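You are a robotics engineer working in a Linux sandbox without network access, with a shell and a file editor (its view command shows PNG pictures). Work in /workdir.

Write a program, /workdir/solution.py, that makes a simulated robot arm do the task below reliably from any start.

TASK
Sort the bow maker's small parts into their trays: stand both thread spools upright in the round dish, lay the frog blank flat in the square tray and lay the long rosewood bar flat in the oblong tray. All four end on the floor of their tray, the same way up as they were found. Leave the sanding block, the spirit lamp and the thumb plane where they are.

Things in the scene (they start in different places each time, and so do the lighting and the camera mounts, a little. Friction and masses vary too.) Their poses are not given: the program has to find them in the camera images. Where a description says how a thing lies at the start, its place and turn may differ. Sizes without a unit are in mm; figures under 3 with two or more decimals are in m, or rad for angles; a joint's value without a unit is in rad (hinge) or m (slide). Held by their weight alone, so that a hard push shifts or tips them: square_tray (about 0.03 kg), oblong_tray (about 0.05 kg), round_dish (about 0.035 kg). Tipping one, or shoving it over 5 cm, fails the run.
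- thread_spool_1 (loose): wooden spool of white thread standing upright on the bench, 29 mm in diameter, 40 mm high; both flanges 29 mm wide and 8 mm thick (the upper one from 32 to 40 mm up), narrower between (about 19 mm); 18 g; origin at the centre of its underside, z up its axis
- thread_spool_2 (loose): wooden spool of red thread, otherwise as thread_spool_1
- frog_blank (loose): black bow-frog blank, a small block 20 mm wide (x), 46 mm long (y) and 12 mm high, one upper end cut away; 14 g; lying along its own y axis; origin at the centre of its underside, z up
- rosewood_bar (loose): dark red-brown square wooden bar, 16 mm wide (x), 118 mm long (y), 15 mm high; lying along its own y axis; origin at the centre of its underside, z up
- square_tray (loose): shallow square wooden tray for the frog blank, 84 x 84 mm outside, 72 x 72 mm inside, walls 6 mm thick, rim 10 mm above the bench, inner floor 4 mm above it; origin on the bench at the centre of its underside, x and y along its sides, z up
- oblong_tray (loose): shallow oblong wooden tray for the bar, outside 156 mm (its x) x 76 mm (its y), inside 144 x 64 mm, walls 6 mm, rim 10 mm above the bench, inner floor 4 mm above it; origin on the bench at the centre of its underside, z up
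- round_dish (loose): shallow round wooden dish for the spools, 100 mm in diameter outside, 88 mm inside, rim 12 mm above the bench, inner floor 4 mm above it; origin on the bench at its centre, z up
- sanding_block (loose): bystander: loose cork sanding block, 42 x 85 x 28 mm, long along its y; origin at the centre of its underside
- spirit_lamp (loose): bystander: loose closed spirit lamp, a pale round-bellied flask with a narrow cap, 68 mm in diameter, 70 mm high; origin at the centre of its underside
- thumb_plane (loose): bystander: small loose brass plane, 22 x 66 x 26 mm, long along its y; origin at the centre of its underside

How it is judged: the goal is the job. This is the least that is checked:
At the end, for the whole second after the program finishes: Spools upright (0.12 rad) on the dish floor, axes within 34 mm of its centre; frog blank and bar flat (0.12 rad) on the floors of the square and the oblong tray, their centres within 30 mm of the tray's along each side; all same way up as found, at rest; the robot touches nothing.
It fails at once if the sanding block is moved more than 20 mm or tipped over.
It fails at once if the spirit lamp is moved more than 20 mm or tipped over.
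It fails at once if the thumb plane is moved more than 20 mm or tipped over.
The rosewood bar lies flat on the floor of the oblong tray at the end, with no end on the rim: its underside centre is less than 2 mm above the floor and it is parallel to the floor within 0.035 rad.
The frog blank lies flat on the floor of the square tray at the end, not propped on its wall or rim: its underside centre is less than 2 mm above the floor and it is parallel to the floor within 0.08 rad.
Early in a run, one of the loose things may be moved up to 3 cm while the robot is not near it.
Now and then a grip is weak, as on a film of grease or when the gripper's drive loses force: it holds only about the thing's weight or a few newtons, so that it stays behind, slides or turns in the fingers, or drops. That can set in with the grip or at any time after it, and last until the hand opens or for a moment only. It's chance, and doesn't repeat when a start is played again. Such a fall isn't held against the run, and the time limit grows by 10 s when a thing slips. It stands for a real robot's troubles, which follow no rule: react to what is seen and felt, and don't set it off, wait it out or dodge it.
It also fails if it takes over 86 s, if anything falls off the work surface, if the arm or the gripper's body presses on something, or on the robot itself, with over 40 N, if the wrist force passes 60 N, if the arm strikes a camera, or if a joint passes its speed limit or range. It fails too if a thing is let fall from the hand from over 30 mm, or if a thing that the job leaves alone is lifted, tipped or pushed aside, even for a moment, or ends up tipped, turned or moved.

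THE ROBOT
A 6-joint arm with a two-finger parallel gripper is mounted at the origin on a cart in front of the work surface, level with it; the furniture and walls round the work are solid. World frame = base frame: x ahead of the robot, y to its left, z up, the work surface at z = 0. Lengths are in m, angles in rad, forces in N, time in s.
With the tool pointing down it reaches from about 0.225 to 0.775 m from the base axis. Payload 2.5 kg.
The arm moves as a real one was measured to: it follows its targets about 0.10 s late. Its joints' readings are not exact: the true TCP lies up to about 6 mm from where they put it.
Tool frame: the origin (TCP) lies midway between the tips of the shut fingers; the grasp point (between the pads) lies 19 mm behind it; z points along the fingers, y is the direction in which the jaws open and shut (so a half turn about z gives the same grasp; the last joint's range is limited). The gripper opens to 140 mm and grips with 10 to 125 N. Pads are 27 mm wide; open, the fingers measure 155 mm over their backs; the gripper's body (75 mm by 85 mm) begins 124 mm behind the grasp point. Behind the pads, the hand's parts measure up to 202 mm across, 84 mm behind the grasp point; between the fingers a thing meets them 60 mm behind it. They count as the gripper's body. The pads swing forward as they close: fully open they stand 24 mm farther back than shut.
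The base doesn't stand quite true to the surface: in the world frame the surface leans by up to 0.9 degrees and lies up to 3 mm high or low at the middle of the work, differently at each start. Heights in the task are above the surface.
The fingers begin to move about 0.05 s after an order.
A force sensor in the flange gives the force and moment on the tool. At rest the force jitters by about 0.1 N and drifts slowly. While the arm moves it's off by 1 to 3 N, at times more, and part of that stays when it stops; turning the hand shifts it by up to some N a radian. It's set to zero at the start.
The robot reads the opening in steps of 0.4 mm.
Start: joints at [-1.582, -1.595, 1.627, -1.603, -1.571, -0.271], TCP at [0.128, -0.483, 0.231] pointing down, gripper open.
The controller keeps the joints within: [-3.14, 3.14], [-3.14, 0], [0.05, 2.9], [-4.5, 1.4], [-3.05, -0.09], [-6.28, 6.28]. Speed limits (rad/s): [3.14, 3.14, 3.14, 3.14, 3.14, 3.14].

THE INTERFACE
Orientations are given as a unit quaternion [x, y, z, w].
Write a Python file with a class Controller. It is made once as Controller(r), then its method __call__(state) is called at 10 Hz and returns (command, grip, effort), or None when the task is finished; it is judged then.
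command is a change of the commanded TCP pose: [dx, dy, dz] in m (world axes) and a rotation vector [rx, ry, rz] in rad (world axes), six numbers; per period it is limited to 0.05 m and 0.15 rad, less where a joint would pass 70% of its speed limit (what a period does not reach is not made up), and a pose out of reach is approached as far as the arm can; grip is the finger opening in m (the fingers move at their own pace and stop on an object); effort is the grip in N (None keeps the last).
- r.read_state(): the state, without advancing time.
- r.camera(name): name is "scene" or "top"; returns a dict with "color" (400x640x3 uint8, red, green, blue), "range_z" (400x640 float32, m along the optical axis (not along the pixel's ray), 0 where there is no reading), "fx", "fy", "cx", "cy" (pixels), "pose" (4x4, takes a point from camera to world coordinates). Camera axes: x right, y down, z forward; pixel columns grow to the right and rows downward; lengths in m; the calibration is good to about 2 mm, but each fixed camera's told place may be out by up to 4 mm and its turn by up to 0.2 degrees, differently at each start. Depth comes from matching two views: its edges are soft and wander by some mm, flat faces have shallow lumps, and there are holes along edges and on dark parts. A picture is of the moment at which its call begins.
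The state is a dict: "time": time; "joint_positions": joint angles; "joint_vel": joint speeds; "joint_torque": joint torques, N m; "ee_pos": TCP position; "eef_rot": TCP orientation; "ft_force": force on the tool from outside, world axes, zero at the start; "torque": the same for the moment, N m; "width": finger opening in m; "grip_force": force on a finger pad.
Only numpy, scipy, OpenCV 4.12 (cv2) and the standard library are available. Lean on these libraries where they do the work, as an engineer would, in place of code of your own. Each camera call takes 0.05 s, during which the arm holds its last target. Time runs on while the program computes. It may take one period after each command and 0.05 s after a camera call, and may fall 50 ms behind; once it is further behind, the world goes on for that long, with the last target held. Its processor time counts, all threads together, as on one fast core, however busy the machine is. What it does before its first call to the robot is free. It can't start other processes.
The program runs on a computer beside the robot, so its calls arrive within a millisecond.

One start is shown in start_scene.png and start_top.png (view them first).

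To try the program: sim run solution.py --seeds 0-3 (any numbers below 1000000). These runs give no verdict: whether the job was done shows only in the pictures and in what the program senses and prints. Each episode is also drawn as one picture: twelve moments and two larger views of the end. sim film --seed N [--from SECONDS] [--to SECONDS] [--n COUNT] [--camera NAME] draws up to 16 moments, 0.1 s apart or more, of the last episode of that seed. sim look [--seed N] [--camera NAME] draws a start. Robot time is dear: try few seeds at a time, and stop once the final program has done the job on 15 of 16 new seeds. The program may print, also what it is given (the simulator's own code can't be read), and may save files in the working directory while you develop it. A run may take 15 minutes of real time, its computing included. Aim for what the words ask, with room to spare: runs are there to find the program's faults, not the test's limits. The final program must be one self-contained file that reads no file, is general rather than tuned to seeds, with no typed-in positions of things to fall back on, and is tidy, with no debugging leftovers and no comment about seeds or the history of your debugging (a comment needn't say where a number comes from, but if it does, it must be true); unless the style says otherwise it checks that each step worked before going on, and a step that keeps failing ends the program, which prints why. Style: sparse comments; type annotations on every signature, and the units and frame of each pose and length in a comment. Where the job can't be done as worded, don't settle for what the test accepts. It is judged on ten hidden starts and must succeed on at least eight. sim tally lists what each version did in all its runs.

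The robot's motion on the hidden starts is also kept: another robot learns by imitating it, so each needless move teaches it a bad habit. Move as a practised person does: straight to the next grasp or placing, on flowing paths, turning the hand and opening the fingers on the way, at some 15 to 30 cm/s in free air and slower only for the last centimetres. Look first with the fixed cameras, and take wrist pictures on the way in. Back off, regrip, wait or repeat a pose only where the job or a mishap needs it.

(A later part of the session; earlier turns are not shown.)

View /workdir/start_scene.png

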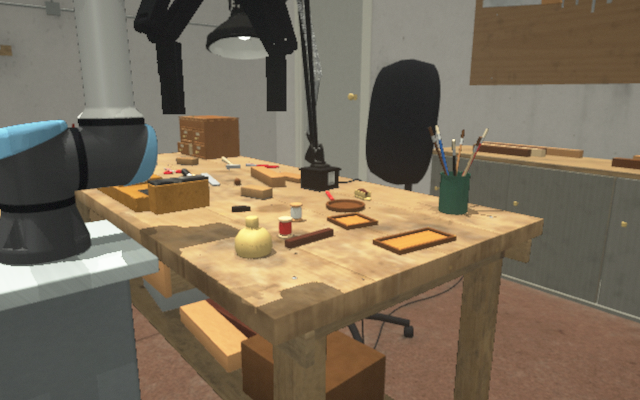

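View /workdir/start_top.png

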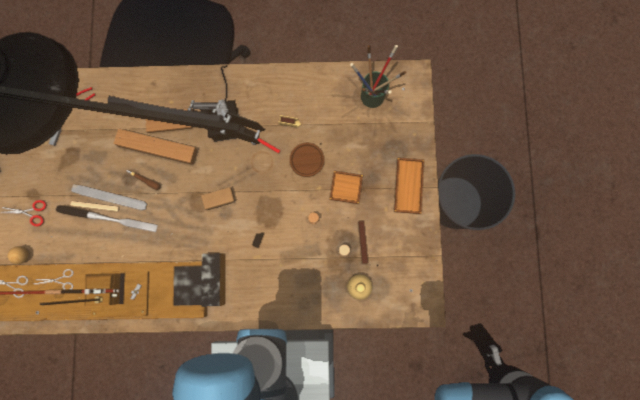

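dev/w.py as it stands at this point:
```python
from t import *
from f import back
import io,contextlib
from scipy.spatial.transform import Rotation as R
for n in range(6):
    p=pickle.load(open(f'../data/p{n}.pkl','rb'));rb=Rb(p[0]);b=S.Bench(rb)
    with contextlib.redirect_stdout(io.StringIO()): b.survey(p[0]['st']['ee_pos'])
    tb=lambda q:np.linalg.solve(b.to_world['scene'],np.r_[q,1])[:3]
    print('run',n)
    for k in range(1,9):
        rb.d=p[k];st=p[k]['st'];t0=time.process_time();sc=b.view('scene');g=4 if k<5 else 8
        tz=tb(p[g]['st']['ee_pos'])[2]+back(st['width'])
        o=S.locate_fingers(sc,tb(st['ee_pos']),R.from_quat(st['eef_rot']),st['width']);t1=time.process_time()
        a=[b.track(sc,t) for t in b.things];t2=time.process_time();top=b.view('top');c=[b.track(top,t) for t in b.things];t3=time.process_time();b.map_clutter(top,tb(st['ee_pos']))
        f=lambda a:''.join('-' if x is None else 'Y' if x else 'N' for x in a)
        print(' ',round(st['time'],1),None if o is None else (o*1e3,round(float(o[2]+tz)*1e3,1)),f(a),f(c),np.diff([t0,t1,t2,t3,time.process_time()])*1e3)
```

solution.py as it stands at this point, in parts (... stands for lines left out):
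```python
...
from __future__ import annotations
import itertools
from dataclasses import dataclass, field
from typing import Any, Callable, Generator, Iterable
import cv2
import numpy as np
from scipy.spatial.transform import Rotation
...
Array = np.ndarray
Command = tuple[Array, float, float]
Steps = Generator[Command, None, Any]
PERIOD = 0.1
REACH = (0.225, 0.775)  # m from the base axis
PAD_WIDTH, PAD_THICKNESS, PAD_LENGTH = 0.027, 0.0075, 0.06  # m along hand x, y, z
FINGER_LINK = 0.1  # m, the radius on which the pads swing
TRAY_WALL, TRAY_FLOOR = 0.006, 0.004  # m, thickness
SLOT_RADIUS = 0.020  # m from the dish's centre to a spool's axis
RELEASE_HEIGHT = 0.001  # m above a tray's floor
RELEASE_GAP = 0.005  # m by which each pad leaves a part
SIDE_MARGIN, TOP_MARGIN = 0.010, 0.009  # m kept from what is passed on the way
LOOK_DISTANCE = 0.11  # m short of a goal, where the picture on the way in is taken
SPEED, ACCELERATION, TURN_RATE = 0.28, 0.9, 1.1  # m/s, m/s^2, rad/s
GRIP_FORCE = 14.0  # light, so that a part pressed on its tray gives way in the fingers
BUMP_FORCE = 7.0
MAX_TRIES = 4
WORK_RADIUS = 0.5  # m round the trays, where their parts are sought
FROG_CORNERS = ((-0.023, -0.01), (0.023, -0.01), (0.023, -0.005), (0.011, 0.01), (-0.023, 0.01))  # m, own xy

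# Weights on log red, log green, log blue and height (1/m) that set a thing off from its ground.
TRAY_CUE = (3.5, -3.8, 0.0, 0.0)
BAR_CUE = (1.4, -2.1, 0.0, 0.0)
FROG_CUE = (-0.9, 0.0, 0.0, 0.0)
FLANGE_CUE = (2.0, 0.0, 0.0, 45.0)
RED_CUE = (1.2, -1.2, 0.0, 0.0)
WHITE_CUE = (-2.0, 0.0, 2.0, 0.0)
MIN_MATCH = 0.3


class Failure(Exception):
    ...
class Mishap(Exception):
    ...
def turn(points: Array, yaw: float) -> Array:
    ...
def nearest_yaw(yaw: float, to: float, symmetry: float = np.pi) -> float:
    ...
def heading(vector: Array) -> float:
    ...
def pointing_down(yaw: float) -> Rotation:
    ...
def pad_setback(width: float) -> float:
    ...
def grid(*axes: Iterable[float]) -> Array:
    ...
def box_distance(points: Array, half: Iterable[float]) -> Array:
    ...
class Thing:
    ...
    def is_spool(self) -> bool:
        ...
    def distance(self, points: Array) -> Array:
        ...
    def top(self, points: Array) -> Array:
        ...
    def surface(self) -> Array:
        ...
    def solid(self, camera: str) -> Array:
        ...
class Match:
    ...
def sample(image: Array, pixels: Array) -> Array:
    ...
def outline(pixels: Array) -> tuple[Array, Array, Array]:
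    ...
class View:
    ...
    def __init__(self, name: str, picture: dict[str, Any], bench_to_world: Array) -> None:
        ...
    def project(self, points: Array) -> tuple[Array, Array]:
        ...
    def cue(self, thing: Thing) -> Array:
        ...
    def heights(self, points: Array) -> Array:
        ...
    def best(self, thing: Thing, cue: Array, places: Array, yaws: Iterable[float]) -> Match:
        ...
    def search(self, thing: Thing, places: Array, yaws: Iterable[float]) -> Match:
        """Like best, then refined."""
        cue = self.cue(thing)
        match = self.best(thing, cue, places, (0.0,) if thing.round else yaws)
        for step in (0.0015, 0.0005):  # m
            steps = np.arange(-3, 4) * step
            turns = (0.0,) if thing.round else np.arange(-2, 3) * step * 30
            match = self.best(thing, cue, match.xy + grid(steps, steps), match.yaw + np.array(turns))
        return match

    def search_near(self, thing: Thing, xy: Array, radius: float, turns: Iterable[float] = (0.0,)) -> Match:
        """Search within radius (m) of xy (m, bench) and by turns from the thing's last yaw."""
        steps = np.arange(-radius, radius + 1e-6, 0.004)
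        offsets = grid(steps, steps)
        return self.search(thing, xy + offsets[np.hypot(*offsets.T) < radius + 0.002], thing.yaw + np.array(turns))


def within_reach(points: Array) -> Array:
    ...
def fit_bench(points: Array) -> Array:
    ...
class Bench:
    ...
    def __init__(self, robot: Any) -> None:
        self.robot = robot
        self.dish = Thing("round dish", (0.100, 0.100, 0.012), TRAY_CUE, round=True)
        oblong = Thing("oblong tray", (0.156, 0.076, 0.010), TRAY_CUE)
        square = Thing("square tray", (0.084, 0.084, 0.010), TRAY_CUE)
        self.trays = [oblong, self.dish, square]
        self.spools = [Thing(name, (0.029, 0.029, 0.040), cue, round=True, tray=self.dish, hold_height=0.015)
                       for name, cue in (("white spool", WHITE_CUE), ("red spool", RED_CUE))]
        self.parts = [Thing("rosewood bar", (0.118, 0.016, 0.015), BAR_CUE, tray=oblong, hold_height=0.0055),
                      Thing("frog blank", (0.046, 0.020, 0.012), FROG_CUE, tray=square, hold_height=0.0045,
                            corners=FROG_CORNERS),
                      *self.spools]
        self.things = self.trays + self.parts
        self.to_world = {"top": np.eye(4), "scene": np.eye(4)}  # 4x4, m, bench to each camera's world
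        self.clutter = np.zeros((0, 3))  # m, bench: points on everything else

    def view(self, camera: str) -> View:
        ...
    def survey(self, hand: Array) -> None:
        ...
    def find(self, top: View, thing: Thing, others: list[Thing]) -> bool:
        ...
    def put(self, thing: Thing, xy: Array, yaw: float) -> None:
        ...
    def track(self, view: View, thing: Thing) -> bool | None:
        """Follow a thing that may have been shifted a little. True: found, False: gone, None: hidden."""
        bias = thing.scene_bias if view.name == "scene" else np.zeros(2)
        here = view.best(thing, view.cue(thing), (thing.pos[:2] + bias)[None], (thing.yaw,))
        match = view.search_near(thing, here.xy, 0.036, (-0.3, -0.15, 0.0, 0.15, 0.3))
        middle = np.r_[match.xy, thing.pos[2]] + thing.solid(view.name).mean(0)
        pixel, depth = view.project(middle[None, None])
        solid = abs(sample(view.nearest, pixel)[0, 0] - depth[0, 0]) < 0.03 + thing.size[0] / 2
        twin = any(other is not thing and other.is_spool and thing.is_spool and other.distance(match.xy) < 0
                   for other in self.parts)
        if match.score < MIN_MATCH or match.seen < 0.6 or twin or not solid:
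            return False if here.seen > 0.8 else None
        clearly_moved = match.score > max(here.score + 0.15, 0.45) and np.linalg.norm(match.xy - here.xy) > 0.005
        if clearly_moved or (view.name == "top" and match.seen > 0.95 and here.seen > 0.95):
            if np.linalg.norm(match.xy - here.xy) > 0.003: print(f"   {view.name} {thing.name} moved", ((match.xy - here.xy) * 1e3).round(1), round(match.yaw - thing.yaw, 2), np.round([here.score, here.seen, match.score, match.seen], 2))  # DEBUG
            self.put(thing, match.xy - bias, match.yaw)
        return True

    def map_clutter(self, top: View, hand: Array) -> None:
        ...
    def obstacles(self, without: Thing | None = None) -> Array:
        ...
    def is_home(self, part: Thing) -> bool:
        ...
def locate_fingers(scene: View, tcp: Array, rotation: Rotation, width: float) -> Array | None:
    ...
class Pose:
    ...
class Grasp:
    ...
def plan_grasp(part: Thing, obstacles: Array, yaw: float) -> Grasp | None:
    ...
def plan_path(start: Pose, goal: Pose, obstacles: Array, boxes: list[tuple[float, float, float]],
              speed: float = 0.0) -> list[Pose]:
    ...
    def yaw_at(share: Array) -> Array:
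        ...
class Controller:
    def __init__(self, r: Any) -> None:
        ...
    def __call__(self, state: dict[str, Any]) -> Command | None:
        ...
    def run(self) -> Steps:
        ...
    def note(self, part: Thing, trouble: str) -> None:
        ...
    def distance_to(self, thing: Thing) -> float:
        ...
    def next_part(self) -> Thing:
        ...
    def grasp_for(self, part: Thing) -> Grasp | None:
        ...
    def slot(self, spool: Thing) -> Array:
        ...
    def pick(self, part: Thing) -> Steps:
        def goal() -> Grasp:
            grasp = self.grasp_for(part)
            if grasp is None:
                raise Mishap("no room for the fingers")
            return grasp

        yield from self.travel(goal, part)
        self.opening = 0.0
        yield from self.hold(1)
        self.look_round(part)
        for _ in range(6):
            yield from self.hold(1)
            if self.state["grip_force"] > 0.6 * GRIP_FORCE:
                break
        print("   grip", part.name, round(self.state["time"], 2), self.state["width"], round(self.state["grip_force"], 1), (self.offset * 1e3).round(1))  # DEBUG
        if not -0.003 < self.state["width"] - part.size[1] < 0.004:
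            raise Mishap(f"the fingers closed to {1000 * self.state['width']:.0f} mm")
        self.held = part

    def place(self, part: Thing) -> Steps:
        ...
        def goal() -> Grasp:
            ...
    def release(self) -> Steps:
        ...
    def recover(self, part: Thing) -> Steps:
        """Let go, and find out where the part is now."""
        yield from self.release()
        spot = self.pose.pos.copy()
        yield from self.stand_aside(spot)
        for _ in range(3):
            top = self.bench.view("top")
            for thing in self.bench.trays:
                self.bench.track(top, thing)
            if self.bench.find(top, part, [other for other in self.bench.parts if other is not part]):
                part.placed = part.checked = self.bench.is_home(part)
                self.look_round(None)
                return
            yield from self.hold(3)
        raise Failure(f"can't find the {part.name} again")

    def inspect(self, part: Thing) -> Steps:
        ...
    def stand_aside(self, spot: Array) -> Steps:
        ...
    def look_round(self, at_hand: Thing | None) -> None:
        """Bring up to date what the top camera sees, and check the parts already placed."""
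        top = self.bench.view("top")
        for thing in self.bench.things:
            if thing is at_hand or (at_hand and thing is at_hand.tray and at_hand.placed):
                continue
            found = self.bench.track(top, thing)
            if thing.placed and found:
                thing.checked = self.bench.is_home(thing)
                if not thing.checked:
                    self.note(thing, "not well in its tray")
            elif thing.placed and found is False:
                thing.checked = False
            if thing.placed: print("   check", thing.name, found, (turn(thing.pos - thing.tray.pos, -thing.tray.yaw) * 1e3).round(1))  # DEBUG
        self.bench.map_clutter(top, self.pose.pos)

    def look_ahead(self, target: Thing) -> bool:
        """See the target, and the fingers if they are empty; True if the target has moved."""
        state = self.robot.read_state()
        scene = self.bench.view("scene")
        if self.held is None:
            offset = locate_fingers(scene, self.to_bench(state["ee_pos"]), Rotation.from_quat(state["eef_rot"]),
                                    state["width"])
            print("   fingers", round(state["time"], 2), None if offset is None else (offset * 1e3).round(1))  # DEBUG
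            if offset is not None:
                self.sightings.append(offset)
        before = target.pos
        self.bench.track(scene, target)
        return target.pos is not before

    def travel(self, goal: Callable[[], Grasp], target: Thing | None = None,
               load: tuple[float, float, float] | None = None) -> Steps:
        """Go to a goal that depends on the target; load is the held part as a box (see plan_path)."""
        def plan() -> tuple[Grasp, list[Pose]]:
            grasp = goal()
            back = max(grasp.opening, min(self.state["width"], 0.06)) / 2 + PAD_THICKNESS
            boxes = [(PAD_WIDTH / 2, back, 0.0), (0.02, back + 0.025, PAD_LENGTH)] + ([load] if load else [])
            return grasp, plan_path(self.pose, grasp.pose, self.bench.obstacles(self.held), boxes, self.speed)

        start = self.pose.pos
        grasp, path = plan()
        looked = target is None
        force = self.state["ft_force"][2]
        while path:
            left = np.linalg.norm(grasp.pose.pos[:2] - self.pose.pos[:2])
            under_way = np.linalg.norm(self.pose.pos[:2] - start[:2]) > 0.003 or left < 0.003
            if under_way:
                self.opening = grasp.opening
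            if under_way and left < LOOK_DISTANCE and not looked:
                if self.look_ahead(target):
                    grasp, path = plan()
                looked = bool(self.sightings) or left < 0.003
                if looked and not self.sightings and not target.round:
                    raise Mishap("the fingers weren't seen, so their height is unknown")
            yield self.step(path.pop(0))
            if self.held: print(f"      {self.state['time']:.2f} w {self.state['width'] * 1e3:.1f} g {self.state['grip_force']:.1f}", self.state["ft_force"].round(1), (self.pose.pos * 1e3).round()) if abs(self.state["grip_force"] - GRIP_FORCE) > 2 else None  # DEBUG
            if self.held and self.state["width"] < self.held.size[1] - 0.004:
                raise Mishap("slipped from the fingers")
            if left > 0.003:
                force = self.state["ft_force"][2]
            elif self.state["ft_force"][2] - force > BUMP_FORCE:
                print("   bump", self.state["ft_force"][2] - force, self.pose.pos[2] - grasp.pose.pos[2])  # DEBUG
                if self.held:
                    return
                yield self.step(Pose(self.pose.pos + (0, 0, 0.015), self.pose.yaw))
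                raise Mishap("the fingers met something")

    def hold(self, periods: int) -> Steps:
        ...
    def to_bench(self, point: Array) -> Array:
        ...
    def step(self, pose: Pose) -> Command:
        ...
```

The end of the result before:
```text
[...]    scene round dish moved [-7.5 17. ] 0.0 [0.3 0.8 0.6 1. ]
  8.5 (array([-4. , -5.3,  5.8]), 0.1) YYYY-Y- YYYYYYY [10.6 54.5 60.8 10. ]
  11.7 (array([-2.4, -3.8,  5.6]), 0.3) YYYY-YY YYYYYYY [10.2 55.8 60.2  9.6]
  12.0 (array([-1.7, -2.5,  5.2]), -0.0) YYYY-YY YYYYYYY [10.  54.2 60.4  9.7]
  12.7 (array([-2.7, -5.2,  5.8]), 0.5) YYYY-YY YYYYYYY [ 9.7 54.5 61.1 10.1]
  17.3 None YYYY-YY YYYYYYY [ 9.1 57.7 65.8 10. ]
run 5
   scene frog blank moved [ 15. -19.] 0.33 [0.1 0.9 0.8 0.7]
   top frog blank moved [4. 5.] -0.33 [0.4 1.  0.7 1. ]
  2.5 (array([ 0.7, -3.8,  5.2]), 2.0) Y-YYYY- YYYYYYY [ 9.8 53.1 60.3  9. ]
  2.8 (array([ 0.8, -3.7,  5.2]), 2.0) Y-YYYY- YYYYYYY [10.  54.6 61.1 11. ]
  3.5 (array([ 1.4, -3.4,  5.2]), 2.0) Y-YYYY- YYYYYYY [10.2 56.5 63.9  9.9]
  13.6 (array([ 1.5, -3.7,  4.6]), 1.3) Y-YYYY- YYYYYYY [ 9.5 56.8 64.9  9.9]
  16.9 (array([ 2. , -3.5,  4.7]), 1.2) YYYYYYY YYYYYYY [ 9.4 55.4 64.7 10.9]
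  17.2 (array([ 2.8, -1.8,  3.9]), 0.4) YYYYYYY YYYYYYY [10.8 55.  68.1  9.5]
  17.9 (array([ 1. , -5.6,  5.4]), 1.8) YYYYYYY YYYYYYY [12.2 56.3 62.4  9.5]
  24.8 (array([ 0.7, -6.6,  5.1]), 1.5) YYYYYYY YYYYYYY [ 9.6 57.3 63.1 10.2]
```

```bash
cd /workdir; cat > dev/ed.py <<'E'
class Ed:
    def __enter__(s): s.s=open('/workdir/solution.py').read(); return s.rep
    def rep(s,a,b):
        assert s.s.count(a)==1,(s.s.count(a),a)
        s.s=s.s.replace(a,b)
    def __exit__(s,t,*a):
        if t is None: open('/workdir/solution.py','w').write(s.s)
E
cd dev; python3 - <<'E'
from ed import Ed
with Ed() as rep:
    rep("FROG_CUE = (-0.9, 0.0, 0.0, 0.0)","FROG_CUE = (-1.7, 0.8, 0.0, 0.0)")
    rep("        match = view.search_near(thing, here.xy, 0.036, (-0.3, -0.15, 0.0, 0.15, 0.3))\n",
        "        match = view.search_near(thing, here.xy, 0.036)\n")
    rep('''    def search_near(self, thing: Thing, xy: Array, radius: float, turns: Iterable[float] = (0.0,)) -> Match:
        """Search within radius (m) of xy (m, bench) and by turns from the thing's last yaw."""
''','''    def search_near(self, thing: Thing, xy: Array, radius: float) -> Match:
        """Search within radius (m) of xy (m, bench); only the top camera is trusted to tell a turn."""
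        turns = (-0.3, -0.15, 0.0, 0.15, 0.3) if self.name == "top" else (0.0,)
''')
    rep("turns = (0.0,) if thing.round else np.arange(-2, 3)","turns = (0.0,) if thing.round or self.name != \"top\" else np.arange(-2, 3)")
    rep("hold_height=0.0055","hold_height=0.0065");rep("hold_height=0.0045","hold_height=0.0055")
    rep("np.linalg.norm(match.xy - here.xy) > 0.005","np.linalg.norm(match.xy - here.xy) > 0.006")
    rep('''        before = target.pos
        self.bench.track(scene, target)
        return target.pos is not before
''','''        near = {thing: thing.pos for thing in self.bench.things
                if thing is not self.held and not thing.placed and thing.distance(target.pos) < 0.08}
        for thing in near:
            self.bench.track(scene, thing)
        moved = [thing for thing, pos in near.items() if thing.pos is not pos]
        if moved:
            top = self.bench.view("top")
            for thing in moved:
                self.bench.track(top, thing)
        return bool(moved)
''')
    rep("See the target, and the fingers if they are empty; True if the target has moved.","See the target and its neighbours, and the fingers if they are empty; True if a thing has moved.")
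E
python3 w.py | grep -E "run|moved"; cd ..; sim run solution.py --seeds 0-2
```

```text
run 0
   scene white spool moved [ -8.5 -16. ] 0.0 [0.  1.  0.6 1. ]
run 1
   scene red spool moved [11.  15.5] 0.0 [0.4 1.  0.6 1. ]
run 2
   scene white spool moved [-19.  -2.] 0.0 [0.1 1.  0.7 1. ]
run 3
   scene frog blank moved [12.  24.5] 0.0 [0.2 0.4 0.8 0.6]
   top frog blank moved [-2.5  3. ] 0.03 [0.6 1.  0.7 1. ]
run 4
   scene round dish moved [-7.5 17. ] 0.0 [0.3 0.8 0.6 1. ]
run 5
   scene frog blank moved [ 12.5 -14.5] 0.0 [0.1 0.8 0.7 0.8]
   top frog blank moved [6.5 0.5] -0.02 [0.5 1.  0.7 1. ]
seed 0: ran (14.21 s, 0.51 s of it while the program computed)
  peaks (forces smoothed over 0.04 s; joint_speed as a share of its limit): {'wrist_N': 3.26, 'joint_speed': 0.35}
  printed:
       find oblong tray 281 [ 617. -146.] 0.07 0.62
       find round dish 140 [ 599. -393.] 0.0 0.65
       find square tray 69 [ 562. -264.] 1.38 0.62
       find rosewood bar 940 [ 425. -176.] 0.19 0.68
       find frog blank 525 [ 387. -281.] 0.19 0.69
       find white spool 28 [451.  16.] 0.0 0.93
       find red spool 13 [456. -97.] 0.0 0.91
       fingers 2.25 [ 2.9 -4.2  8. ]
       grip white spool 3.55 0.025704 13.6 [ 2.9 -4.2  8. ]
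    3.5 s, white spool: the fingers closed to 26 mm
       find white spool 19 [460.  28.] 0.0 0.94
       fingers 5.31 [ 3.2 -2.8  7.7]
       grip rosewood bar 7.41 0.015120000000000001 15.9 [ 3.1 -3.5  7.9]
       fingers 10.01 [ 4.3 -4.3  7. ]
       top rosewood bar moved [ 1.5 -5. ] -0.02 [0.24 1.   0.56 1.  ]
       check rosewood bar True [ 1.5 -5.7  4. ]
       grip frog blank 11.21 0.0189 16.2 [ 3.2 -4.2  7.7]
          11.31 w 18.9 g 16.0 [-10.3  -6.4  -0.7] [ 387. -282.    9.]
          11.41 w 18.9 g 16.0 [-10.1  -6.9  -2.1] [ 391. -281.   20.]
          11.51 w 18.9 g 16.0 [-11.3  -6.4  -1.5] [ 406. -280.   28.]
          11.61 w 18.9 g 16.0 [-12.   -6.7   0.2] [ 430. -277.   32.]
          11.71 w 18.9 g 16.0 [-10.7  -6.3   0.6] [ 456. -275.   33.]
          11.86 w 18.9 g 16.0 [-12.6  -5.9   0.1] [ 482. -272.   34.]
          11.96 w 18.9 g 16.0 [-8.9 -5.  -0.7] [ 508. -269.   33.]
          12.06 w 18.9 g 16.0 [-8.9 -3.1 -0.8] [ 529. -267.   31.]
          12.16 w 18.9 g 16.0 [-8.6 -3.3 -0.8] [ 543. -266.   29.]
          12.26 w 18.9 g 16.0 [-8.9 -2.3 -0.2] [ 553. -265.   25.]
          12.36 w 18.9 g 16.0 [-8.2 -2.9 -0.4] [ 560. -264.   21.]
          12.46 w 18.9 g 16.0 [-9.1 -3.   0.3] [ 563. -264.   16.]
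          12.56 w 18.9 g 16.0 [-8.6 -2.7  0. ] [ 563. -264.   12.]
          12.66 w 18.9 g 16.0 [-8.4 -3.3  0.2] [ 563. -264.   10.]
       check rosewood bar True [ 2.  -5.7  4. ]
    Stopped at 12.9 s: no room for the fingers at the white spool
seed 1: ran (20.04 s, 0.19 s of it while the program computed)
  peaks (forces smoothed over 0.04 s; joint_speed as a share of its limit): {'wrist_N': 7.9, 'joint_speed': 0.36}
  printed:
       find oblong tray 298 [ 594. -268.] -0.04 0.64
       find round dish 133 [ 574. -367.] 0.0 0.66
       find square tray 61 [ 646. -135.] 0.18 0.62
       find rosewood bar 986 [ 414. -160.] 0.07 0.7
       find frog blank 840 [419. -85.] 0.37 0.73
       find white spool 24 [ 385. -347.] 0.0 0.93
       find red spool 15 [494. -88.] 0.0 0.9
       fingers 1.29 [-1.  -5.8  4.3]
       grip white spool 2.59 0.026082 13.6 [-1.  -5.8  4.3]
       fingers 5.59 [-0.5 -9.3  6.1]
       top white spool moved [-6.5 -0. ] 0.0 [0.76 1.   0.97 1.  ]
       check white spool True [ -0.5 -19.2   4. ]
       grip red spool 6.79 0.026838 13.6 [-0.8 -7.5  5.2]
       check white spool None [ -0.5 -19.2   4. ]
       fingers 10.09 [ 4.9 -2.8  4. ]
       check white spool True [ -1.  -19.2   4. ]
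       top red spool moved [-7.5  2. ] 0.3 [0.58 1.   0.98 1.  ]
       check red spool True [-7. 22.  4.]
       grip rosewood bar 11.49 0.014742000000000002 16.6 [-0.5 -5.8  4.3]
          11.59 w 14.7 g 16.4 [-8.9  2.2 -1.4] [ 415. -160.   11.]
          11.69 w 14.7 g 16.3 [-9.4  2.5 -2.7] [ 419. -162.   21.]
          11.79 w 14.7 g 16.4 [-9.5  3.4 -1. ] [ 433. -171.   29.]
          11.89 w 14.7 g 16.4 [-10.2   4.    0.5] [ 455. -184.   33.]
          11.99 w 14.7 g 16.4 [-8.3  1.5 -0.9] [ 477. -198.   34.]
          12.09 w 14.7 g 16.4 [-8.   2.9 -2. ] [ 500. -211.   34.]
          12.19 w 14.7 g 16.4 [-9.9  3.6  0.1] [ 523. -225.   34.]
          12.34 w 14.7 g 16.4 [-9.7  3.3 -1.4] [ 546. -239.   34.]
          12.44 w 14.7 g 16.4 [-8.5  2.3 -0.5] [ 564. -250.   32.]
          12.54 w 14.7 g 16.4 [-9.1  2.7 -0.3] [ 577. -257.   30.]
          12.64 w 14.7 g 16.4 [-8.6  2.8 -0.3] [ 586. -263.   26.]
          12.74 w 14.7 g 16.4 [-9.3  2.2  0.1] [ 592. -266.   22.]
          12.84 w 14.7 g 16.4 [-8.3  3.  -0.4] [ 594. -268.   17.]
          12.94 w 14.7 g 16.4 [-8.3  3.1 -0.4] [ 594. -268.   13.]
          13.04 w 14.7 g 16.4 [-9.   2.9 -0.4] [ 594. -268.   12.]
       check white spool True [ -1.  -19.2   4. ]
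       check red spool True [-6. 22.  4.]
       fingers 14.19 [ 0.8 -7.9  5.9]
       top rosewood bar moved [-0.5 -6.5] -0.03 [0.18 1.   0.53 1.  ]
       check rosewood bar True [-0.2 -6.5  4. ]
       check white spool True [ -1.5 -19.2   4. ]
       check red spool True [-7.  21.5  4. ]
       grip frog blank 15.29 0.0189 16.7 [ 0.8 -7.9  5.9]
          15.39 w 18.9 g 16.4 [-7.5  0.6 -0.3] [419. -85.  10.]
          15.49 w 18.9 g 16.4 [-8.1  0.7 -1.2] [424. -86.  20.]
          15.59 w 18.9 g 16.4 [-9.7  1.2 -0.6] [440. -90.  28.]
          15.69 w 18.9 g 16.5 [-9.2  1.3 -0.8] [464. -95.  32.]
          15.79 w 18.9 g 16.4 [-8.2  1.5 -0.4] [ 490. -101.   33.]
          15.89 w 18.9 g 16.4 [-8.3  1.  -0.9] [ 515. -107.   34.]
          15.99 w 18.9 g 16.4 [-8.4  0.7 -0.1] [ 541. -112.   34.]
          16.14 w 18.9 g 16.4 [-10.9   1.6  -0.7] [ 567. -118.   34.]
          16.24 w 18.9 g 16.4 [-8.7  3.1 -0.4] [ 593. -124.   33.]
          16.34 w 18.9 g 16.4 [-8.5  1.5  0.4] [ 613. -128.   31.]
          16.44 w 18.9 g 16.4 [-8.3  2.   0.1] [ 627. -131.   29.]
          16.54 w 18.9 g 16.4 [-8.7  1.4 -0.1] [ 637. -133.   25.]
          16.64 w 18.9 g 16.4 [-7.8  1.5  0.3] [ 643. -135.   21.]
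          16.74 w 18.9 g 16.4 [-8.1  2.3  0.3] [ 646. -135.   16.]
          16.84 w 18.9 g 16.4 [-7.9  1.9 -0.3] [ 646. -135.   12.]
          16.94 w 18.9 g 16.4 [-8.3  1.7  0.4] [ 646. -135.   10.]
       check rosewood bar None [-0.2 -6.5  4. ]
       check white spool True [ -1.5 -19.2   4. ]
       check red spool True [-7. 22.  4.]
       check rosewood bar None [-0.2 -6.5  4. ]
       top frog blank moved [-0.5 -4.5] -0.1 [0.48 1.   0.78 1.  ]
       check frog blank True [-0.8 -4.4  4. ]
       check white spool True [ -0.  -19.2   4. ]
       check red spool True [-7.5 21.   4. ]
    All four parts are in their trays after 18.7 s.
seed 2: ran (20.47 s, 0.28 s of it while the program computed)
  peaks (forces smoothed over 0.04 s; joint_speed as a share of its limit): {'wrist_N': 6.22, 'joint_speed': 0.24}
  printed:
       find oblong tray 264 [ 652. -125.] 2.96 0.64
       find round dish 135 [ 630. -243.] 0.0 0.71
       find square tray 68 [ 537. -334.] 1.41 0.65
       find rosewood bar 998 [435. -90.] 2.83 0.68
       find frog blank 630 [437.  10.] -0.06 0.73
       find white spool 29 [ 392. -304.] 0.0 0.92
       find red spool 16 [ 427. -255.] 0.0 0.93
       fingers 1.57 None
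       fingers 1.73 None
       fingers 1.88 None
       fingers 2.02 [-2.8 -2.3  4.8]
       top frog blank moved [ 9.  27.5] -0.02 [-0.1  1.   0.7  1. ]
       grip red spool 3.12 0.026082 13.6 [-2.8 -2.3  4.8]
       fingers 6.12 [-0.6 -2.3  4.3]
       top red spool moved [-1.5 -3. ] 0.0 [0.93 1.   0.96 1.  ]
       check red spool True [18.5 -1.4  4. ]
       grip white spool 7.33 0.026838 13.6 [-1.7 -2.3  4.5]
       check red spool None [18.5 -1.4  4. ]
       fingers 10.22 None
       check white spool True [-19.4  -1.    4. ]
       check red spool True [19.  -1.4  4. ]
       grip rosewood bar 11.43 0.014742000000000002 16.2 [-1.7 -2.3  4.5]
       check white spool None [-19.4  -1.    4. ]
       check red spool True [19.  -1.4  4. ]
       fingers 14.12 [ 1.4 -1.2  5.6]
       top rosewood bar moved [-2.5 -4. ] -0.02 [0.34 1.   0.53 1.  ]
       check rosewood bar True [1.7 4.4 4. ]
       check white spool True [-19.9  -3.5   4. ]
       check red spool True [18.5 -0.9  4. ]
       grip frog blank 15.22 0.0189 16.6 [-0.6 -2.3  4.8]
          15.32 w 18.9 g 16.4 [-0.7  2.8  0. ] [446.  38.  10.]
          15.43 w 18.9 g 16.4 [-0.2  3.  -1. ] [448.  33.  21.]
          15.53 w 18.9 g 16.4 [-1.1  2.9 -0.6] [452.  15.  29.]
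          15.62 w 18.9 g 16.4 [-0.6  3.2  0.8] [458. -11.  32.]
          15.72 w 18.9 g 16.4 [0.4 3.4 0.8] [465. -37.  33.]
          15.82 w 18.9 g 16.4 [-0.3  3.   0.8] [471. -64.  34.]
          15.93 w 18.9 g 16.4 [0.8 3.8 0.8] [478. -91.  34.]
          16.02 w 18.9 g 16.4 [0.4 2.5 0.2] [ 484. -117.   34.]
          16.12 w 18.9 g 16.4 [-0.7  2.6 -0.5] [ 491. -144.   34.]
          16.23 w 18.9 g 16.4 [-0.3  2.3 -0.2] [ 497. -171.   34.]
          16.32 w 18.9 g 16.4 [0.3 2.7 0.7] [ 504. -198.   34.]
          16.43 w 18.9 g 16.4 [-0.1  2.7 -0.1] [ 511. -224.   34.]
          16.52 w 18.9 g 16.4 [ 0.   1.4 -0.4] [ 517. -251.   34.]
          16.68 w 18.9 g 16.4 [-1.5  4.3 -0.5] [ 524. -278.   33.]
          16.77 w 18.9 g 16.4 [-1.2  2.  -0.2] [ 529. -299.   31.]
          16.88 w 18.9 g 16.4 [-0.6  1.1  0.8] [ 533. -315.   29.]
          16.98 w 18.9 g 16.4 [ 0.1  1.8 -0.3] [ 535. -325.   25.]
          17.07 w 18.9 g 16.4 [0.4 2.5 0.5] [ 537. -331.   21.]
          17.18 w 18.9 g 16.4 [-0.9  1.5  0.1] [ 537. -334.   16.]
          17.27 w 18.9 g 16.4 [0.  2.2 0.2] [ 537. -334.   12.]
          17.38 w 18.9 g 16.4 [-0.4  2.7  0.2] [ 537. -334.   10.]
       check rosewood bar True [0.9 3.7 4. ]
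       check white spool True [-20.4  -2.    4. ]
       check red spool True [18.  -2.4  4. ]
       check rosewood bar True [1.3 4.3 4. ]
       top frog blank moved [-3. -5.] -0.01 [0.38 1.   0.77 1.  ]
       check frog blank True [-5.5  2.6  4. ]
       check white spool True [-20.4  -3.5   4. ]
       check red spool True [18.5 -1.4  4. ]
    All four parts are in their trays after 19.1 s.
seed 0 drawn, picture: /workdir/pics/film_22_0.png
seed 1 drawn, picture: /workdir/pics/film_22_1.png
seed 2 drawn, picture: /workdir/pics/film_22_2.png
3 run
```

View /workdir/pics/film_22_1.png

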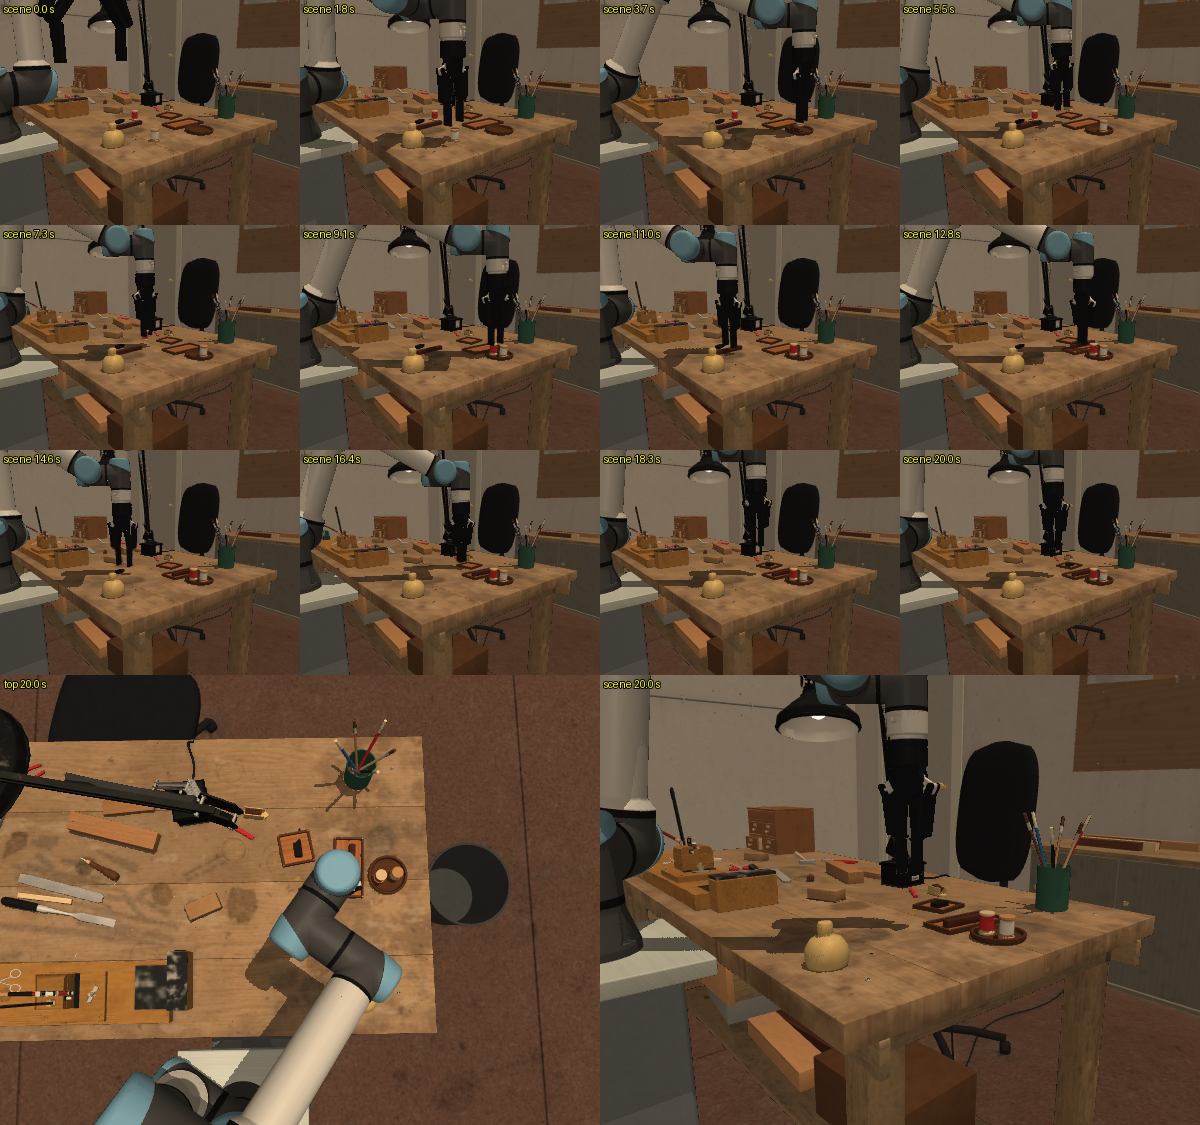

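```bash
cd /workdir/dev; python3 - <<'E'
from ed import Ed
import re
with Ed() as rep:
    rep("0.28, 0.9, 1.1","0.27, 0.7, 1.1")
    rep("if not -0.003 < self.state[\"width\"] - part.size[1] < 0.004:","if not -0.005 < self.state[\"width\"] - part.size[1] < 0.003:")
    rep('self.state["width"] < self.held.size[1] - 0.004','self.state["width"] < self.held.size[1] - 0.006')
    rep('''            for thing in self.bench.trays:
                self.bench.track(top, thing)
''','''            for thing in self.bench.things:
                if thing is not part:
                    self.bench.track(top, thing)
''')
    rep("LOOK_DISTANCE = 0.11  # m short of a goal, where the picture on the way in is taken","LOOK_DISTANCES = (0.11, 0.04, 0.003)  # m short of a goal: the picture on the way in, and its repeats if needed")
    rep("        looked = target is None\n","        looks = list(LOOK_DISTANCES) if target else []\n")
    rep("left < LOOK_DISTANCE and not looked:","looks and left < looks[0]:")
    rep('''                looked = bool(self.sightings) or left < 0.003
                if looked and not self.sightings and not target.round:''','''                looks = [] if self.sightings else [distance for distance in looks if distance < left]
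                if not (looks or self.sightings or target.round):''')
s=open('../solution.py').read()
s='\n'.join(l for l in s.split('\n') if not ('DEBUG' in l and ('if self.held: print' in l or 'thing.placed: print' in l)))
open('../solution.py','w').write(s)
E
mkdir -p ../logs; cat > run.py <<'E'
import sys,pickle,numpy as np,importlib.util
sp=importlib.util.spec_from_file_location('solution','/workdir/solution.py');S=importlib.util.module_from_spec(sp);sys.modules['solution']=S;sp.loader.exec_module(S)
class Rec:
    def __init__(s,r): s.r=r;s.pics=[]
    def read_state(s): return s.r.read_state()
    def camera(s,n):
        st=s.r.read_state();p=s.r.camera(n);s.pics.append((n,st,p));return p
class Controller:
    def __init__(s,r): s.r=Rec(r);s.c=S.Controller(s.r);s.log=[];s.put={};s.g=None
    def __call__(s,st):
        c=s.c;h=c.held
        if h and s.g is None: s.g=st['width']
        if not h: s.g=None
        if h and (abs(st['grip_force']-15)>2.5 or abs(st['width']-s.g)>.0009): print(f"      {st['time']:.2f} {h.name} w {st['width']*1e3:.1f} g {st['grip_force']:.1f}",st['ft_force'].round(1),(c.pose.pos*1e3).round())
        out=c(st)
        s.log.append((st,out,h and h.name,c.pose.pos))
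        for p in c.bench.parts:
            if p.placed and p.name not in s.put: s.put[p.name]=(p.pos.copy(),c.pose.yaw)
        if out is None:
            for p in c.bench.parts:
                if p.name in s.put:
                    q,y=s.put[p.name];print('   END',p.name,p.checked,'err',((p.pos-q)[:2]*1e3).round(1),'hand',(S.turn(p.pos-q,-y)[:2]*1e3).round(1),'yaw',round(y,2),'in tray',(S.turn(p.pos-p.tray.pos,-p.tray.yaw)*1e3).round(1))
            n='%06d'%(abs(s.r.pics[0][2]['pose'][0,3])*1e7%1e6);print('   log',n)
            pickle.dump({'log':s.log,'pics':s.r.pics},open(f'/workdir/logs/{n}.pkl','wb'))
        return out
E
cd ..; sim run dev/run.py --seeds 3-10 | grep -vE "find .*(tray|dish)|printed"
```

```text
seed 3: ran (25.37 s, 0.23 s of it while the program computed)
  peaks (forces smoothed over 0.04 s; joint_speed as a share of its limit): {'wrist_N': 3.11, 'joint_speed': 0.3}
       find rosewood bar 826 [ 387. -277.] 2.75 0.7
       find frog blank 284 [ 399. -163.] 0.42 0.69
       find white spool 24 [445. -39.] 0.0 0.9
       find red spool 13 [ 500. -212.] 0.0 0.88
       fingers 2.02 [1.7 0.3 3.4]
       grip red spool 3.33 0.02646 13.6 [1.7 0.3 3.4]
       top white spool moved [-19.   -1.5] 0.0 [0.02 1.   0.86 1.  ]
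       fingers 6.83 [ 1.9 -1.   2.6]
       top red spool moved [-4.  -1.5] 0.0 [0.87 1.   0.97 1.  ]
       grip white spool 8.12 0.026082 13.5 [ 1.8 -0.4  3. ]
       top red spool moved [-15.5 -39. ] 0.0 [0.   0.   0.47 0.65]
    10.4 s, red spool: not well in its tray
       fingers 10.93 [2.6 0.1 3.5]
       grip red spool 12.72 0.0 0.0 [1.9 0.1 3.4]
    12.7 s, red spool: the fingers closed to 0 mm
       find red spool 17 [ 525. -430.] 0.0 0.97
       fingers 15.03 [ 1.3 -0.   3. ]
       grip rosewood bar 16.52 0.015120000000000001 15.9 [ 1.9 -0.   3. ]
       fingers 19.32 [3.1 0.5 2.4]
       top rosewood bar moved [-2. -4.] -0.03 [0.32 1.   0.56 1.  ]
       grip frog blank 20.52 0.0189 16.3 [2.6 0.1 3. ]
       top frog blank moved [ 1. -4.] -0.03 [0.51 1.   0.75 1.  ]
    All four parts are in their trays after 24.0 s.
       END rosewood bar True err [-2. -4.] hand [-1.4 -4.2] yaw -0.13 in tray [1.4 4.2 4. ]
       END frog blank True err [ 1. -4.] hand [ 0.9 -4. ] yaw 0.03 in tray [ 0.9 -4.   4. ]
       END white spool True err [-3. -2.] hand [ 2. -3.] yaw -1.56 in tray [-3.3 18.   4. ]
       END red spool True err [-5.4 -2. ] hand [ 0.9 -5.7] yaw -1.36 in tray [ -1.1 -21.1   4. ]
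       log 224261
seed 4: ran (21.41 s, 0.36 s of it while the program computed)
  peaks (forces smoothed over 0.04 s; joint_speed as a share of its limit): {'wrist_N': 3.03, 'joint_speed': 0.42}
       find rosewood bar 914 [ 426. -311.] -0.03 0.71
       find frog blank 367 [ 487. -147.] 0.03 0.73
       find white spool 29 [ 430. -216.] 0.0 0.93
       find red spool 14 [445.  18.] 0.0 0.89
       fingers 1.72 [-3.3 -4.   5.7]
       grip red spool 3.02 0.026838 13.6 [-3.3 -4.   5.7]
          3.12 red spool w 26.5 g 11.6 [ 0.8 -0.1  0.2] [ 430. -216.   18.]
          3.22 red spool w 26.1 g 8.9 [ 1.1  0.2 -0.8] [ 432. -217.   28.]
          3.32 red spool w 26.1 g 8.9 [ 0.5 -0.2  0.4] [ 443. -223.   38.]
          3.42 red spool w 26.5 g 6.8 [ 0.3 -0.2 -0.1] [ 463. -233.   44.]
          3.52 red spool w 26.5 g 6.8 [-0.9  0.2  1.3] [ 487. -246.   47.]
          3.62 red spool w 26.5 g 6.7 [ 0.7  0.8 -0.2] [ 510. -258.   47.]
          3.72 red spool w 26.5 g 6.7 [ 1.3 -0.1  1. ] [ 534. -270.   47.]
          3.87 red spool w 26.5 g 6.7 [-1.2  0.6 -0.5] [ 558. -283.   47.]
          3.97 red spool w 26.5 g 6.7 [ 0.4 -1.4 -0.9] [ 580. -294.   45.]
          4.07 red spool w 26.5 g 6.7 [ 0.3 -0.3 -1.2] [ 595. -302.   43.]
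          4.17 red spool w 26.5 g 6.7 [ 0.4 -2.1  0.2] [ 606. -308.   39.]
          4.27 red spool w 26.5 g 6.7 [ 0.8 -0.8 -0.8] [ 611. -310.   33.]
          4.37 red spool w 26.5 g 6.7 [ 1.1 -0.5 -0.3] [ 611. -310.   26.]
          4.47 red spool w 26.5 g 6.7 [ 0.6 -0.3 -0.2] [ 611. -310.   22.]
          4.57 red spool w 26.5 g 6.7 [ 0.6  0.1 -0.2] [ 611. -310.   20.]
       fingers 6.32 [-1.6 -2.3  5.8]
       top round dish moved [-15.5  -9. ] 0.0 [0.1  1.   0.72 1.  ]
       top red spool moved [-9. -4.] 0.0 [0.29 1.   0.96 1.  ]
       grip white spool 7.62 0.02646 13.5 [-2.4 -3.2  5.8]
       fingers 10.52 [-1.9 -3.   5.5]
       top white spool moved [-5.5 -3. ] -0.41 [0.68 1.   0.96 1.  ]
       grip rosewood bar 11.92 0.015120000000000001 16.0 [-1.9 -3.   5.7]
       fingers 15.02 [-1.4 -2.   5.6]
       top rosewood bar moved [ 1.5 -4. ] -0.01 [0.4  1.   0.66 1.  ]
       grip frog blank 16.27 0.0189 16.5 [-1.6 -2.3  5.6]
       top frog blank moved [-2.5 -5. ] -0.03 [0.35 1.   0.74 1.  ]
    All four parts are in their trays after 20.0 s.
       END rosewood bar True err [ 1.5 -4. ] hand [ 2.  -3.8] yaw -0.13 in tray [-2.   3.8  4. ]
       END frog blank True err [-2.5 -5. ] hand [-1.6 -5.4] yaw -0.18 in tray [-4.9  2.2  4. ]
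       END white spool True err [-5.5 -3. ] hand [-2.3 -5.8] yaw -0.69 in tray [-20.9   9.8   4. ]
       END red spool True err [-9.5 -3.5] hand [ -1.2 -10.1] yaw -1.1 in tray [ 15.  -12.4   4. ]
       log 560658
seed 5: ran (20.07 s, 0.33 s of it while the program computed)
  peaks (forces smoothed over 0.04 s; joint_speed as a share of its limit): {'wrist_N': 2.96, 'joint_speed': 0.26}
       find rosewood bar 830 [ 393. -214.] 0.09 0.72
       find frog blank 523 [434.  32.] 0.13 0.72
       find white spool 24 [ 403. -154.] 0.0 0.92
       find red spool 12 [ 478. -266.] 0.0 0.91
       fingers 2.03 [ 0.7 -2.8  5.7]
       top frog blank moved [ 19. -14.] 0.0 [-0.12  1.    0.72  1.  ]
       grip red spool 3.33 0.025704 13.6 [ 0.7 -2.8  5.7]
       fingers 5.93 [ 4.7 -1.6  3.2]
       top red spool moved [ 1. -3.] 0.0 [0.92 1.   0.96 1.  ]
       grip white spool 7.23 0.025704 13.6 [ 2.7 -2.2  4.4]
       fingers 9.53 [ 3.6 -1.7  4.2]
       top white spool moved [ 0.5 -7. ] 0.15 [0.64 1.   0.96 1.  ]
       grip frog blank 10.73 0.0189 16.5 [ 3.6 -1.7  4.2]
       fingers 13.83 [ 1.1 -3.   5.4]
       top frog blank moved [-3.  -5.5] -0.05 [0.3  1.   0.75 1.  ]
       grip rosewood bar 15.03 0.015120000000000001 16.3 [ 3.6 -1.7  4.2]
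       top rosewood bar moved [-1.5 -6. ] -0.03 [0.24 1.   0.61 1.  ]
    All four parts are in their trays after 18.6 s.
       END rosewood bar True err [-1.5 -6. ] hand [-0.3 -6.2] yaw -0.19 in tray [0.3 6.2 4. ]
       END frog blank True err [-3.  -5.5] hand [-2.4 -5.8] yaw -0.1 in tray [-5.8  2.3  4. ]
       END white spool True err [ 1. -6.] hand [ 0.4 -6.1] yaw 0.11 in tray [-18.9  -8.1   4. ]
       END red spool True err [ 1.5 -3.5] hand [ 0.6 -3.8] yaw 0.26 in tray [20.3  1.6  4. ]
       log 185025
seed 6: ran (20.24 s, 0.29 s of it while the program computed)
  peaks (forces smoothed over 0.04 s; joint_speed as a share of its limit): {'wrist_N': 2.92, 'joint_speed': 0.35}
       find rosewood bar 616 [499. -78.] 0.19 0.62
       find frog blank 358 [ 420. -344.] 0.0 0.57
       find white spool 26 [491. -12.] 0.0 0.92
       find red spool 14 [ 478. -265.] 0.0 0.9
       fingers 1.71 None
       fingers 2.06 None
       fingers 2.31 [ 1.9 -2.4  5.9]
       grip white spool 3.11 0.026082 13.6 [ 1.9 -2.4  5.9]
       fingers 5.91 None
       top white spool moved [-1.5 -6. ] 0.0 [0.74 1.   0.96 1.  ]
       grip red spool 7.21 0.02646 13.6 [ 1.9 -2.4  5.9]
       fingers 9.51 None
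       top red spool moved [-5.  -4.5] 0.28 [0.69 1.   0.95 1.  ]
       grip rosewood bar 11.21 0.014742000000000002 16.3 [ 1.9 -2.4  5.9]
       fingers 14.11 [ 0.5 -3.3  8. ]
       top rosewood bar moved [-0.5 -5. ] -0.02 [0.26 1.   0.52 1.  ]
       grip frog blank 15.31 0.0189 16.5 [ 1.2 -2.8  7. ]
       top frog blank moved [-3. -4.] -0.03 [0.38 1.   0.7  1.  ]
    All four parts are in their trays after 18.7 s.
       END rosewood bar True err [-0.5 -5. ] hand [-0.1 -5. ] yaw -0.07 in tray [0.7 4.6 4. ]
       END frog blank True err [-3. -4.] hand [-2.7 -4.2] yaw -0.07 in tray [-3.1 -4.3  4. ]
       END white spool True err [-1.5 -6.5] hand [ 2.  -6.4] yaw -0.53 in tray [ 15.7 -16.8   4. ]
       END red spool True err [-4.5 -3.5] hand [-0.5 -5.7] yaw -0.82 in tray [-17.6  11.1   4. ]
       log 413387
seed 7: ran (31.52 s, 0.32 s of it while the program computed)
  peaks (forces smoothed over 0.04 s; joint_speed as a share of its limit): {'wrist_N': 13.2, 'joint_speed': 0.44}
       find rosewood bar 798 [472. -44.] 0.25 0.71
       find frog blank 363 [ 390. -230.] 5.58 0.69
       find white spool 24 [ 401. -141.] 0.0 0.94
       find red spool 14 [ 409. -337.] 0.0 0.93
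       fingers 1.27 [-0.4 -2.8  4. ]
       top oblong tray moved [23.  8.] 0.0 [0.06 1.   0.67 1.  ]
       grip white spool 2.73 0.02646 13.6 [-0.4 -2.8  4. ]
          3.33 white spool w 25.3 g 15.4 [-0.7  0.8  0. ] [ 482. -380.   47.]
          3.48 white spool w 25.3 g 15.4 [-2.7  1.9 -1. ] [ 505. -393.   47.]
          3.58 white spool w 25.3 g 15.4 [-1.2  2.  -0.3] [ 527. -406.   47.]
          3.68 white spool w 25.3 g 15.4 [-0.5  0.5  0.4] [ 546. -417.   45.]
          3.78 white spool w 25.3 g 15.4 [-0.9  0.5  0.2] [ 560. -425.   42.]
          3.88 white spool w 25.3 g 15.4 [-1.   0.6  0.7] [ 570. -430.   38.]
          3.98 white spool w 25.3 g 15.4 [0.4 0.3 0.3] [ 574. -433.   32.]
          4.08 white spool w 25.3 g 15.4 [-0.5  0.7 -0.1] [ 574. -433.   26.]
          4.18 white spool w 25.3 g 15.4 [-0.7 -0.1  0.3] [ 574. -433.   22.]
          4.28 white spool w 25.3 g 16.7 [-3.   1.6 13.6] [ 574. -433.   20.]
       bump 13.310994773444953 0.0
       fingers 6.03 [ 0.2 -3.6  3.6]
       top white spool moved [-7.5 -5. ] 0.0 [0.52 1.   0.97 1.  ]
       grip red spool 7.33 0.02646 13.5 [-0.1 -3.2  3.8]
       fingers 10.53 [-1.4 -4.8  4.5]
       grip frog blank 11.72 0.0189 16.5 [-0.4 -3.6  4. ]
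       top white spool moved [ 14. -26.] 0.0 [0.   0.   0.53 0.7 ]
    13.6 s, white spool: not well in its tray
       fingers 14.43 [ 0.1 -3.6  3.7]
       scene white spool moved [-22.  24.] 0.0 [0.   1.   0.74 1.  ]
       top frog blank moved [-4.5 -3. ] -0.03 [0.47 1.   0.74 1.  ]
       grip white spool 16.27 0.02646 13.6 [ 0.1 -3.6  3.7]
       fingers 19.77 [ 3.8 -0.7  2.6]
       grip rosewood bar 20.98 0.015120000000000001 16.0 [ 0.1 -3.6  3.7]
       top white spool moved [-4.   0.5] 0.0 [0.9  1.   0.96 1.  ]
    25.9 s, white spool: not seen in its tray
       find white spool 18 [ 564. -437.] 0.0 0.97
    All four parts are in their trays after 30.1 s.
       END rosewood bar True err [-0.5 -2. ] hand [0.8 1.9] yaw -3.01 in tray [-0.8 -1.9  4. ]
       END frog blank True err [-4.5 -3. ] hand [-4.2 -3.5] yaw -0.1 in tray [-3.5  4.2  4. ]
       END white spool True err [-9.4 -2.4] hand [-2.7 -9.4] yaw -1.04 in tray [  0.7 -19.2   4. ]
       END red spool True err [-2.  -2.5] hand [ 2.2 -2.3] yaw -1.45 in tray [-4.5 16.8  4. ]
       log 350343
seed 8: ran (20.33 s, 0.43 s of it while the program computed)
  peaks (forces smoothed over 0.04 s; joint_speed as a share of its limit): {'wrist_N': 3.06, 'joint_speed': 0.41}
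       find rosewood bar 897 [ 368. -356.] 3.04 0.72
       find frog blank 357 [ 375. -253.] 5.48 0.72
       find white spool 28 [445. -22.] 0.0 0.87
       find red spool 13 [ 457. -154.] 0.0 0.88
       fingers 2.23 [ 1.5 -2.3  5.3]
       scene round dish moved [17.5  5.5] 0.0 [0.31 0.92 0.65 1.  ]
       grip white spool 3.58 0.02646 13.6 [ 1.5 -2.3  5.3]
       fingers 6.18 None
       top white spool moved [-2.  -2.5] 0.0 [0.91 1.   0.96 1.  ]
       grip red spool 7.48 0.025704 13.6 [ 1.5 -2.3  5.3]
       fingers 10.18 None
       grip frog blank 11.38 0.0189 16.7 [ 1.5 -2.3  5.3]
       fingers 14.18 None
       top frog blank moved [-3.  -1.5] 0.03 [0.54 1.   0.72 1.  ]
       grip rosewood bar 15.68 0.015120000000000001 16.2 [ 1.5 -2.3  5.3]
       top rosewood bar moved [ 0.5 -4. ] -0.03 [0.43 1.   0.64 1.  ]
    All four parts are in their trays after 19.0 s.
       END rosewood bar True err [ 0.5 -4. ] hand [ 0.7 -4. ] yaw -0.04 in tray [ 1.2 -3.9  4. ]
       END frog blank True err [-3.  -1.5] hand [ 1.1 -3.2] yaw -1.45 in tray [-2.7 -1.2  4. ]
       END white spool True err [-2.  -2.5] hand [-0.  -3.2] yaw -0.67 in tray [ 13.7 -14.9   4. ]
       END red spool True err [-2.5 -1.5] hand [-0.6 -2.9] yaw -0.83 in tray [-16.   13.2   4. ]
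       log 240821
seed 9: ran (20.51 s, 0.21 s of it while the program computed)
  peaks (forces smoothed over 0.04 s; joint_speed as a share of its limit): {'wrist_N': 3.03, 'joint_speed': 0.32}
       find rosewood bar 721 [436.  20.] 2.89 0.72
       find frog blank 461 [ 485. -153.] 0.43 0.75
       find white spool 23 [ 451. -228.] 0.0 0.94
       find red spool 13 [ 440. -296.] 0.0 0.93
       fingers 1.61 None
       scene red spool moved [-12.5  20.5] 0.0 [-0.14  1.    0.82  1.  ]
       fingers 2.01 None
       fingers 2.26 [-2.1 -2.5  8.2]
       grip white spool 3.06 0.026838 13.6 [-2.1 -2.5  8.2]
       fingers 5.76 [ 0.3 -2.   6.8]
       top white spool moved [-4.  -0.5] 0.0 [0.9  1.   0.98 1.  ]
       grip red spool 7.06 0.02646 13.6 [-0.9 -2.2  7.5]
       fingers 10.36 [-0.5 -1.8  8.3]
       grip frog blank 11.86 0.0189 16.3 [-0.5 -2.   8.2]
       fingers 14.46 [2.2 0.6 7.7]
       grip rosewood bar 15.66 0.015120000000000001 16.2 [ 0.3 -1.8  7.7]
       top red spool moved [-5.  -2.5] 0.19 [0.76 1.   0.97 1.  ]
    All four parts are in their trays after 19.2 s.
       END rosewood bar True err [0. 0.] hand [0. 0.] yaw 0.16 in tray [0. 0. 4.]
       END frog blank True err [-0.5 -2.5] hand [-0.8 -2.4] yaw 0.1 in tray [-1.2 -2.4  4. ]
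       END white spool True err [-4.5 -1. ] hand [-2.1 -4.1] yaw -0.87 in tray [  8.4 -16.3   4. ]
       END red spool True err [-5.  -2.5] hand [-0.3 -5.6] yaw -1.06 in tray [-14.8  15.    4. ]
       log 281302
seed 10: ran (22.6 s, 0.2 s of it while the program computed)
  peaks (forces smoothed over 0.04 s; joint_speed as a share of its limit): {'wrist_N': 23.48, 'joint_speed': 0.36}
       find rosewood bar 615 [ 480. -268.] 2.92 0.6
       find frog blank 312 [ 475. -130.] 0.06 0.6
       find white spool 27 [485. -70.] 0.0 0.88
       find red spool 13 [ 476. -378.] 0.0 0.86
       fingers 1.53 [ 0.9 -1.8  7.5]
       grip red spool 2.83 0.026838 13.6 [ 0.9 -1.8  7.5]
       top oblong tray moved [-13.5  10.5] 0.0 [-0.05  1.    0.6   1.  ]
       fingers 5.63 [ 4.  -1.5  7.9]
       top red spool moved [-3.  1.] 0.0 [0.92 1.   0.97 1.  ]
       grip white spool 6.93 0.026082 13.6 [ 2.4 -1.6  7.7]
       bump 21.456476701125577 0.0
       fingers 9.93 [ 2.1 -2.3  8. ]
       grip rosewood bar 11.73 0.015120000000000001 16.1 [ 2.1 -1.8  7.9]
       fingers 14.23 [ 2.9 -2.8  8.5]
       top rosewood bar moved [ 0. -3.] -0.03 [0.33 1.   0.44 1.  ]
       grip frog blank 15.43 0.0189 16.8 [ 2.9 -2.3  8. ]
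       top frog blank moved [-2.5 -3.5] -0.03 [0.47 1.   0.69 1.  ]
    19.8 s, white spool: not seen in its tray
       find white spool 15 [ 577. -339.] 0.0 0.97
    All four parts are in their trays after 21.1 s.
       END rosewood bar True err [-0.5 -3.5] hand [-1.  -3.4] yaw 0.13 in tray [-1.5 -3.3  4. ]
       END frog blank True err [-2.5 -3.5] hand [-2.  -3.8] yaw -0.13 in tray [-3.9  2.4  4. ]
       END white spool True err [-9.7 -1.3] hand [-0.9 -9.7] yaw -1.35 in tray [-14.   18.3   4. ]
       END red spool True err [-2.5  1. ] hand [-1.8 -2. ] yaw -1.22 in tray [  4.4 -17.8   4. ]
       log 444928
seed 3 drawn, picture: /workdir/pics/film_30_3.png
seed 4 drawn, picture: /workdir/pics/film_30_4.png
seed 5 drawn, picture: /workdir/pics/film_30_5.png
seed 6 drawn, picture: /workdir/pics/film_30_6.png
seed 7 drawn, picture: /workdir/pics/film_30_7.png
seed 8 drawn, picture: /workdir/pics/film_30_8.png
seed 9 drawn, picture: /workdir/pics/film_30_9.png
seed 10 drawn, picture: /workdir/pics/film_30_10.png
8 run
```

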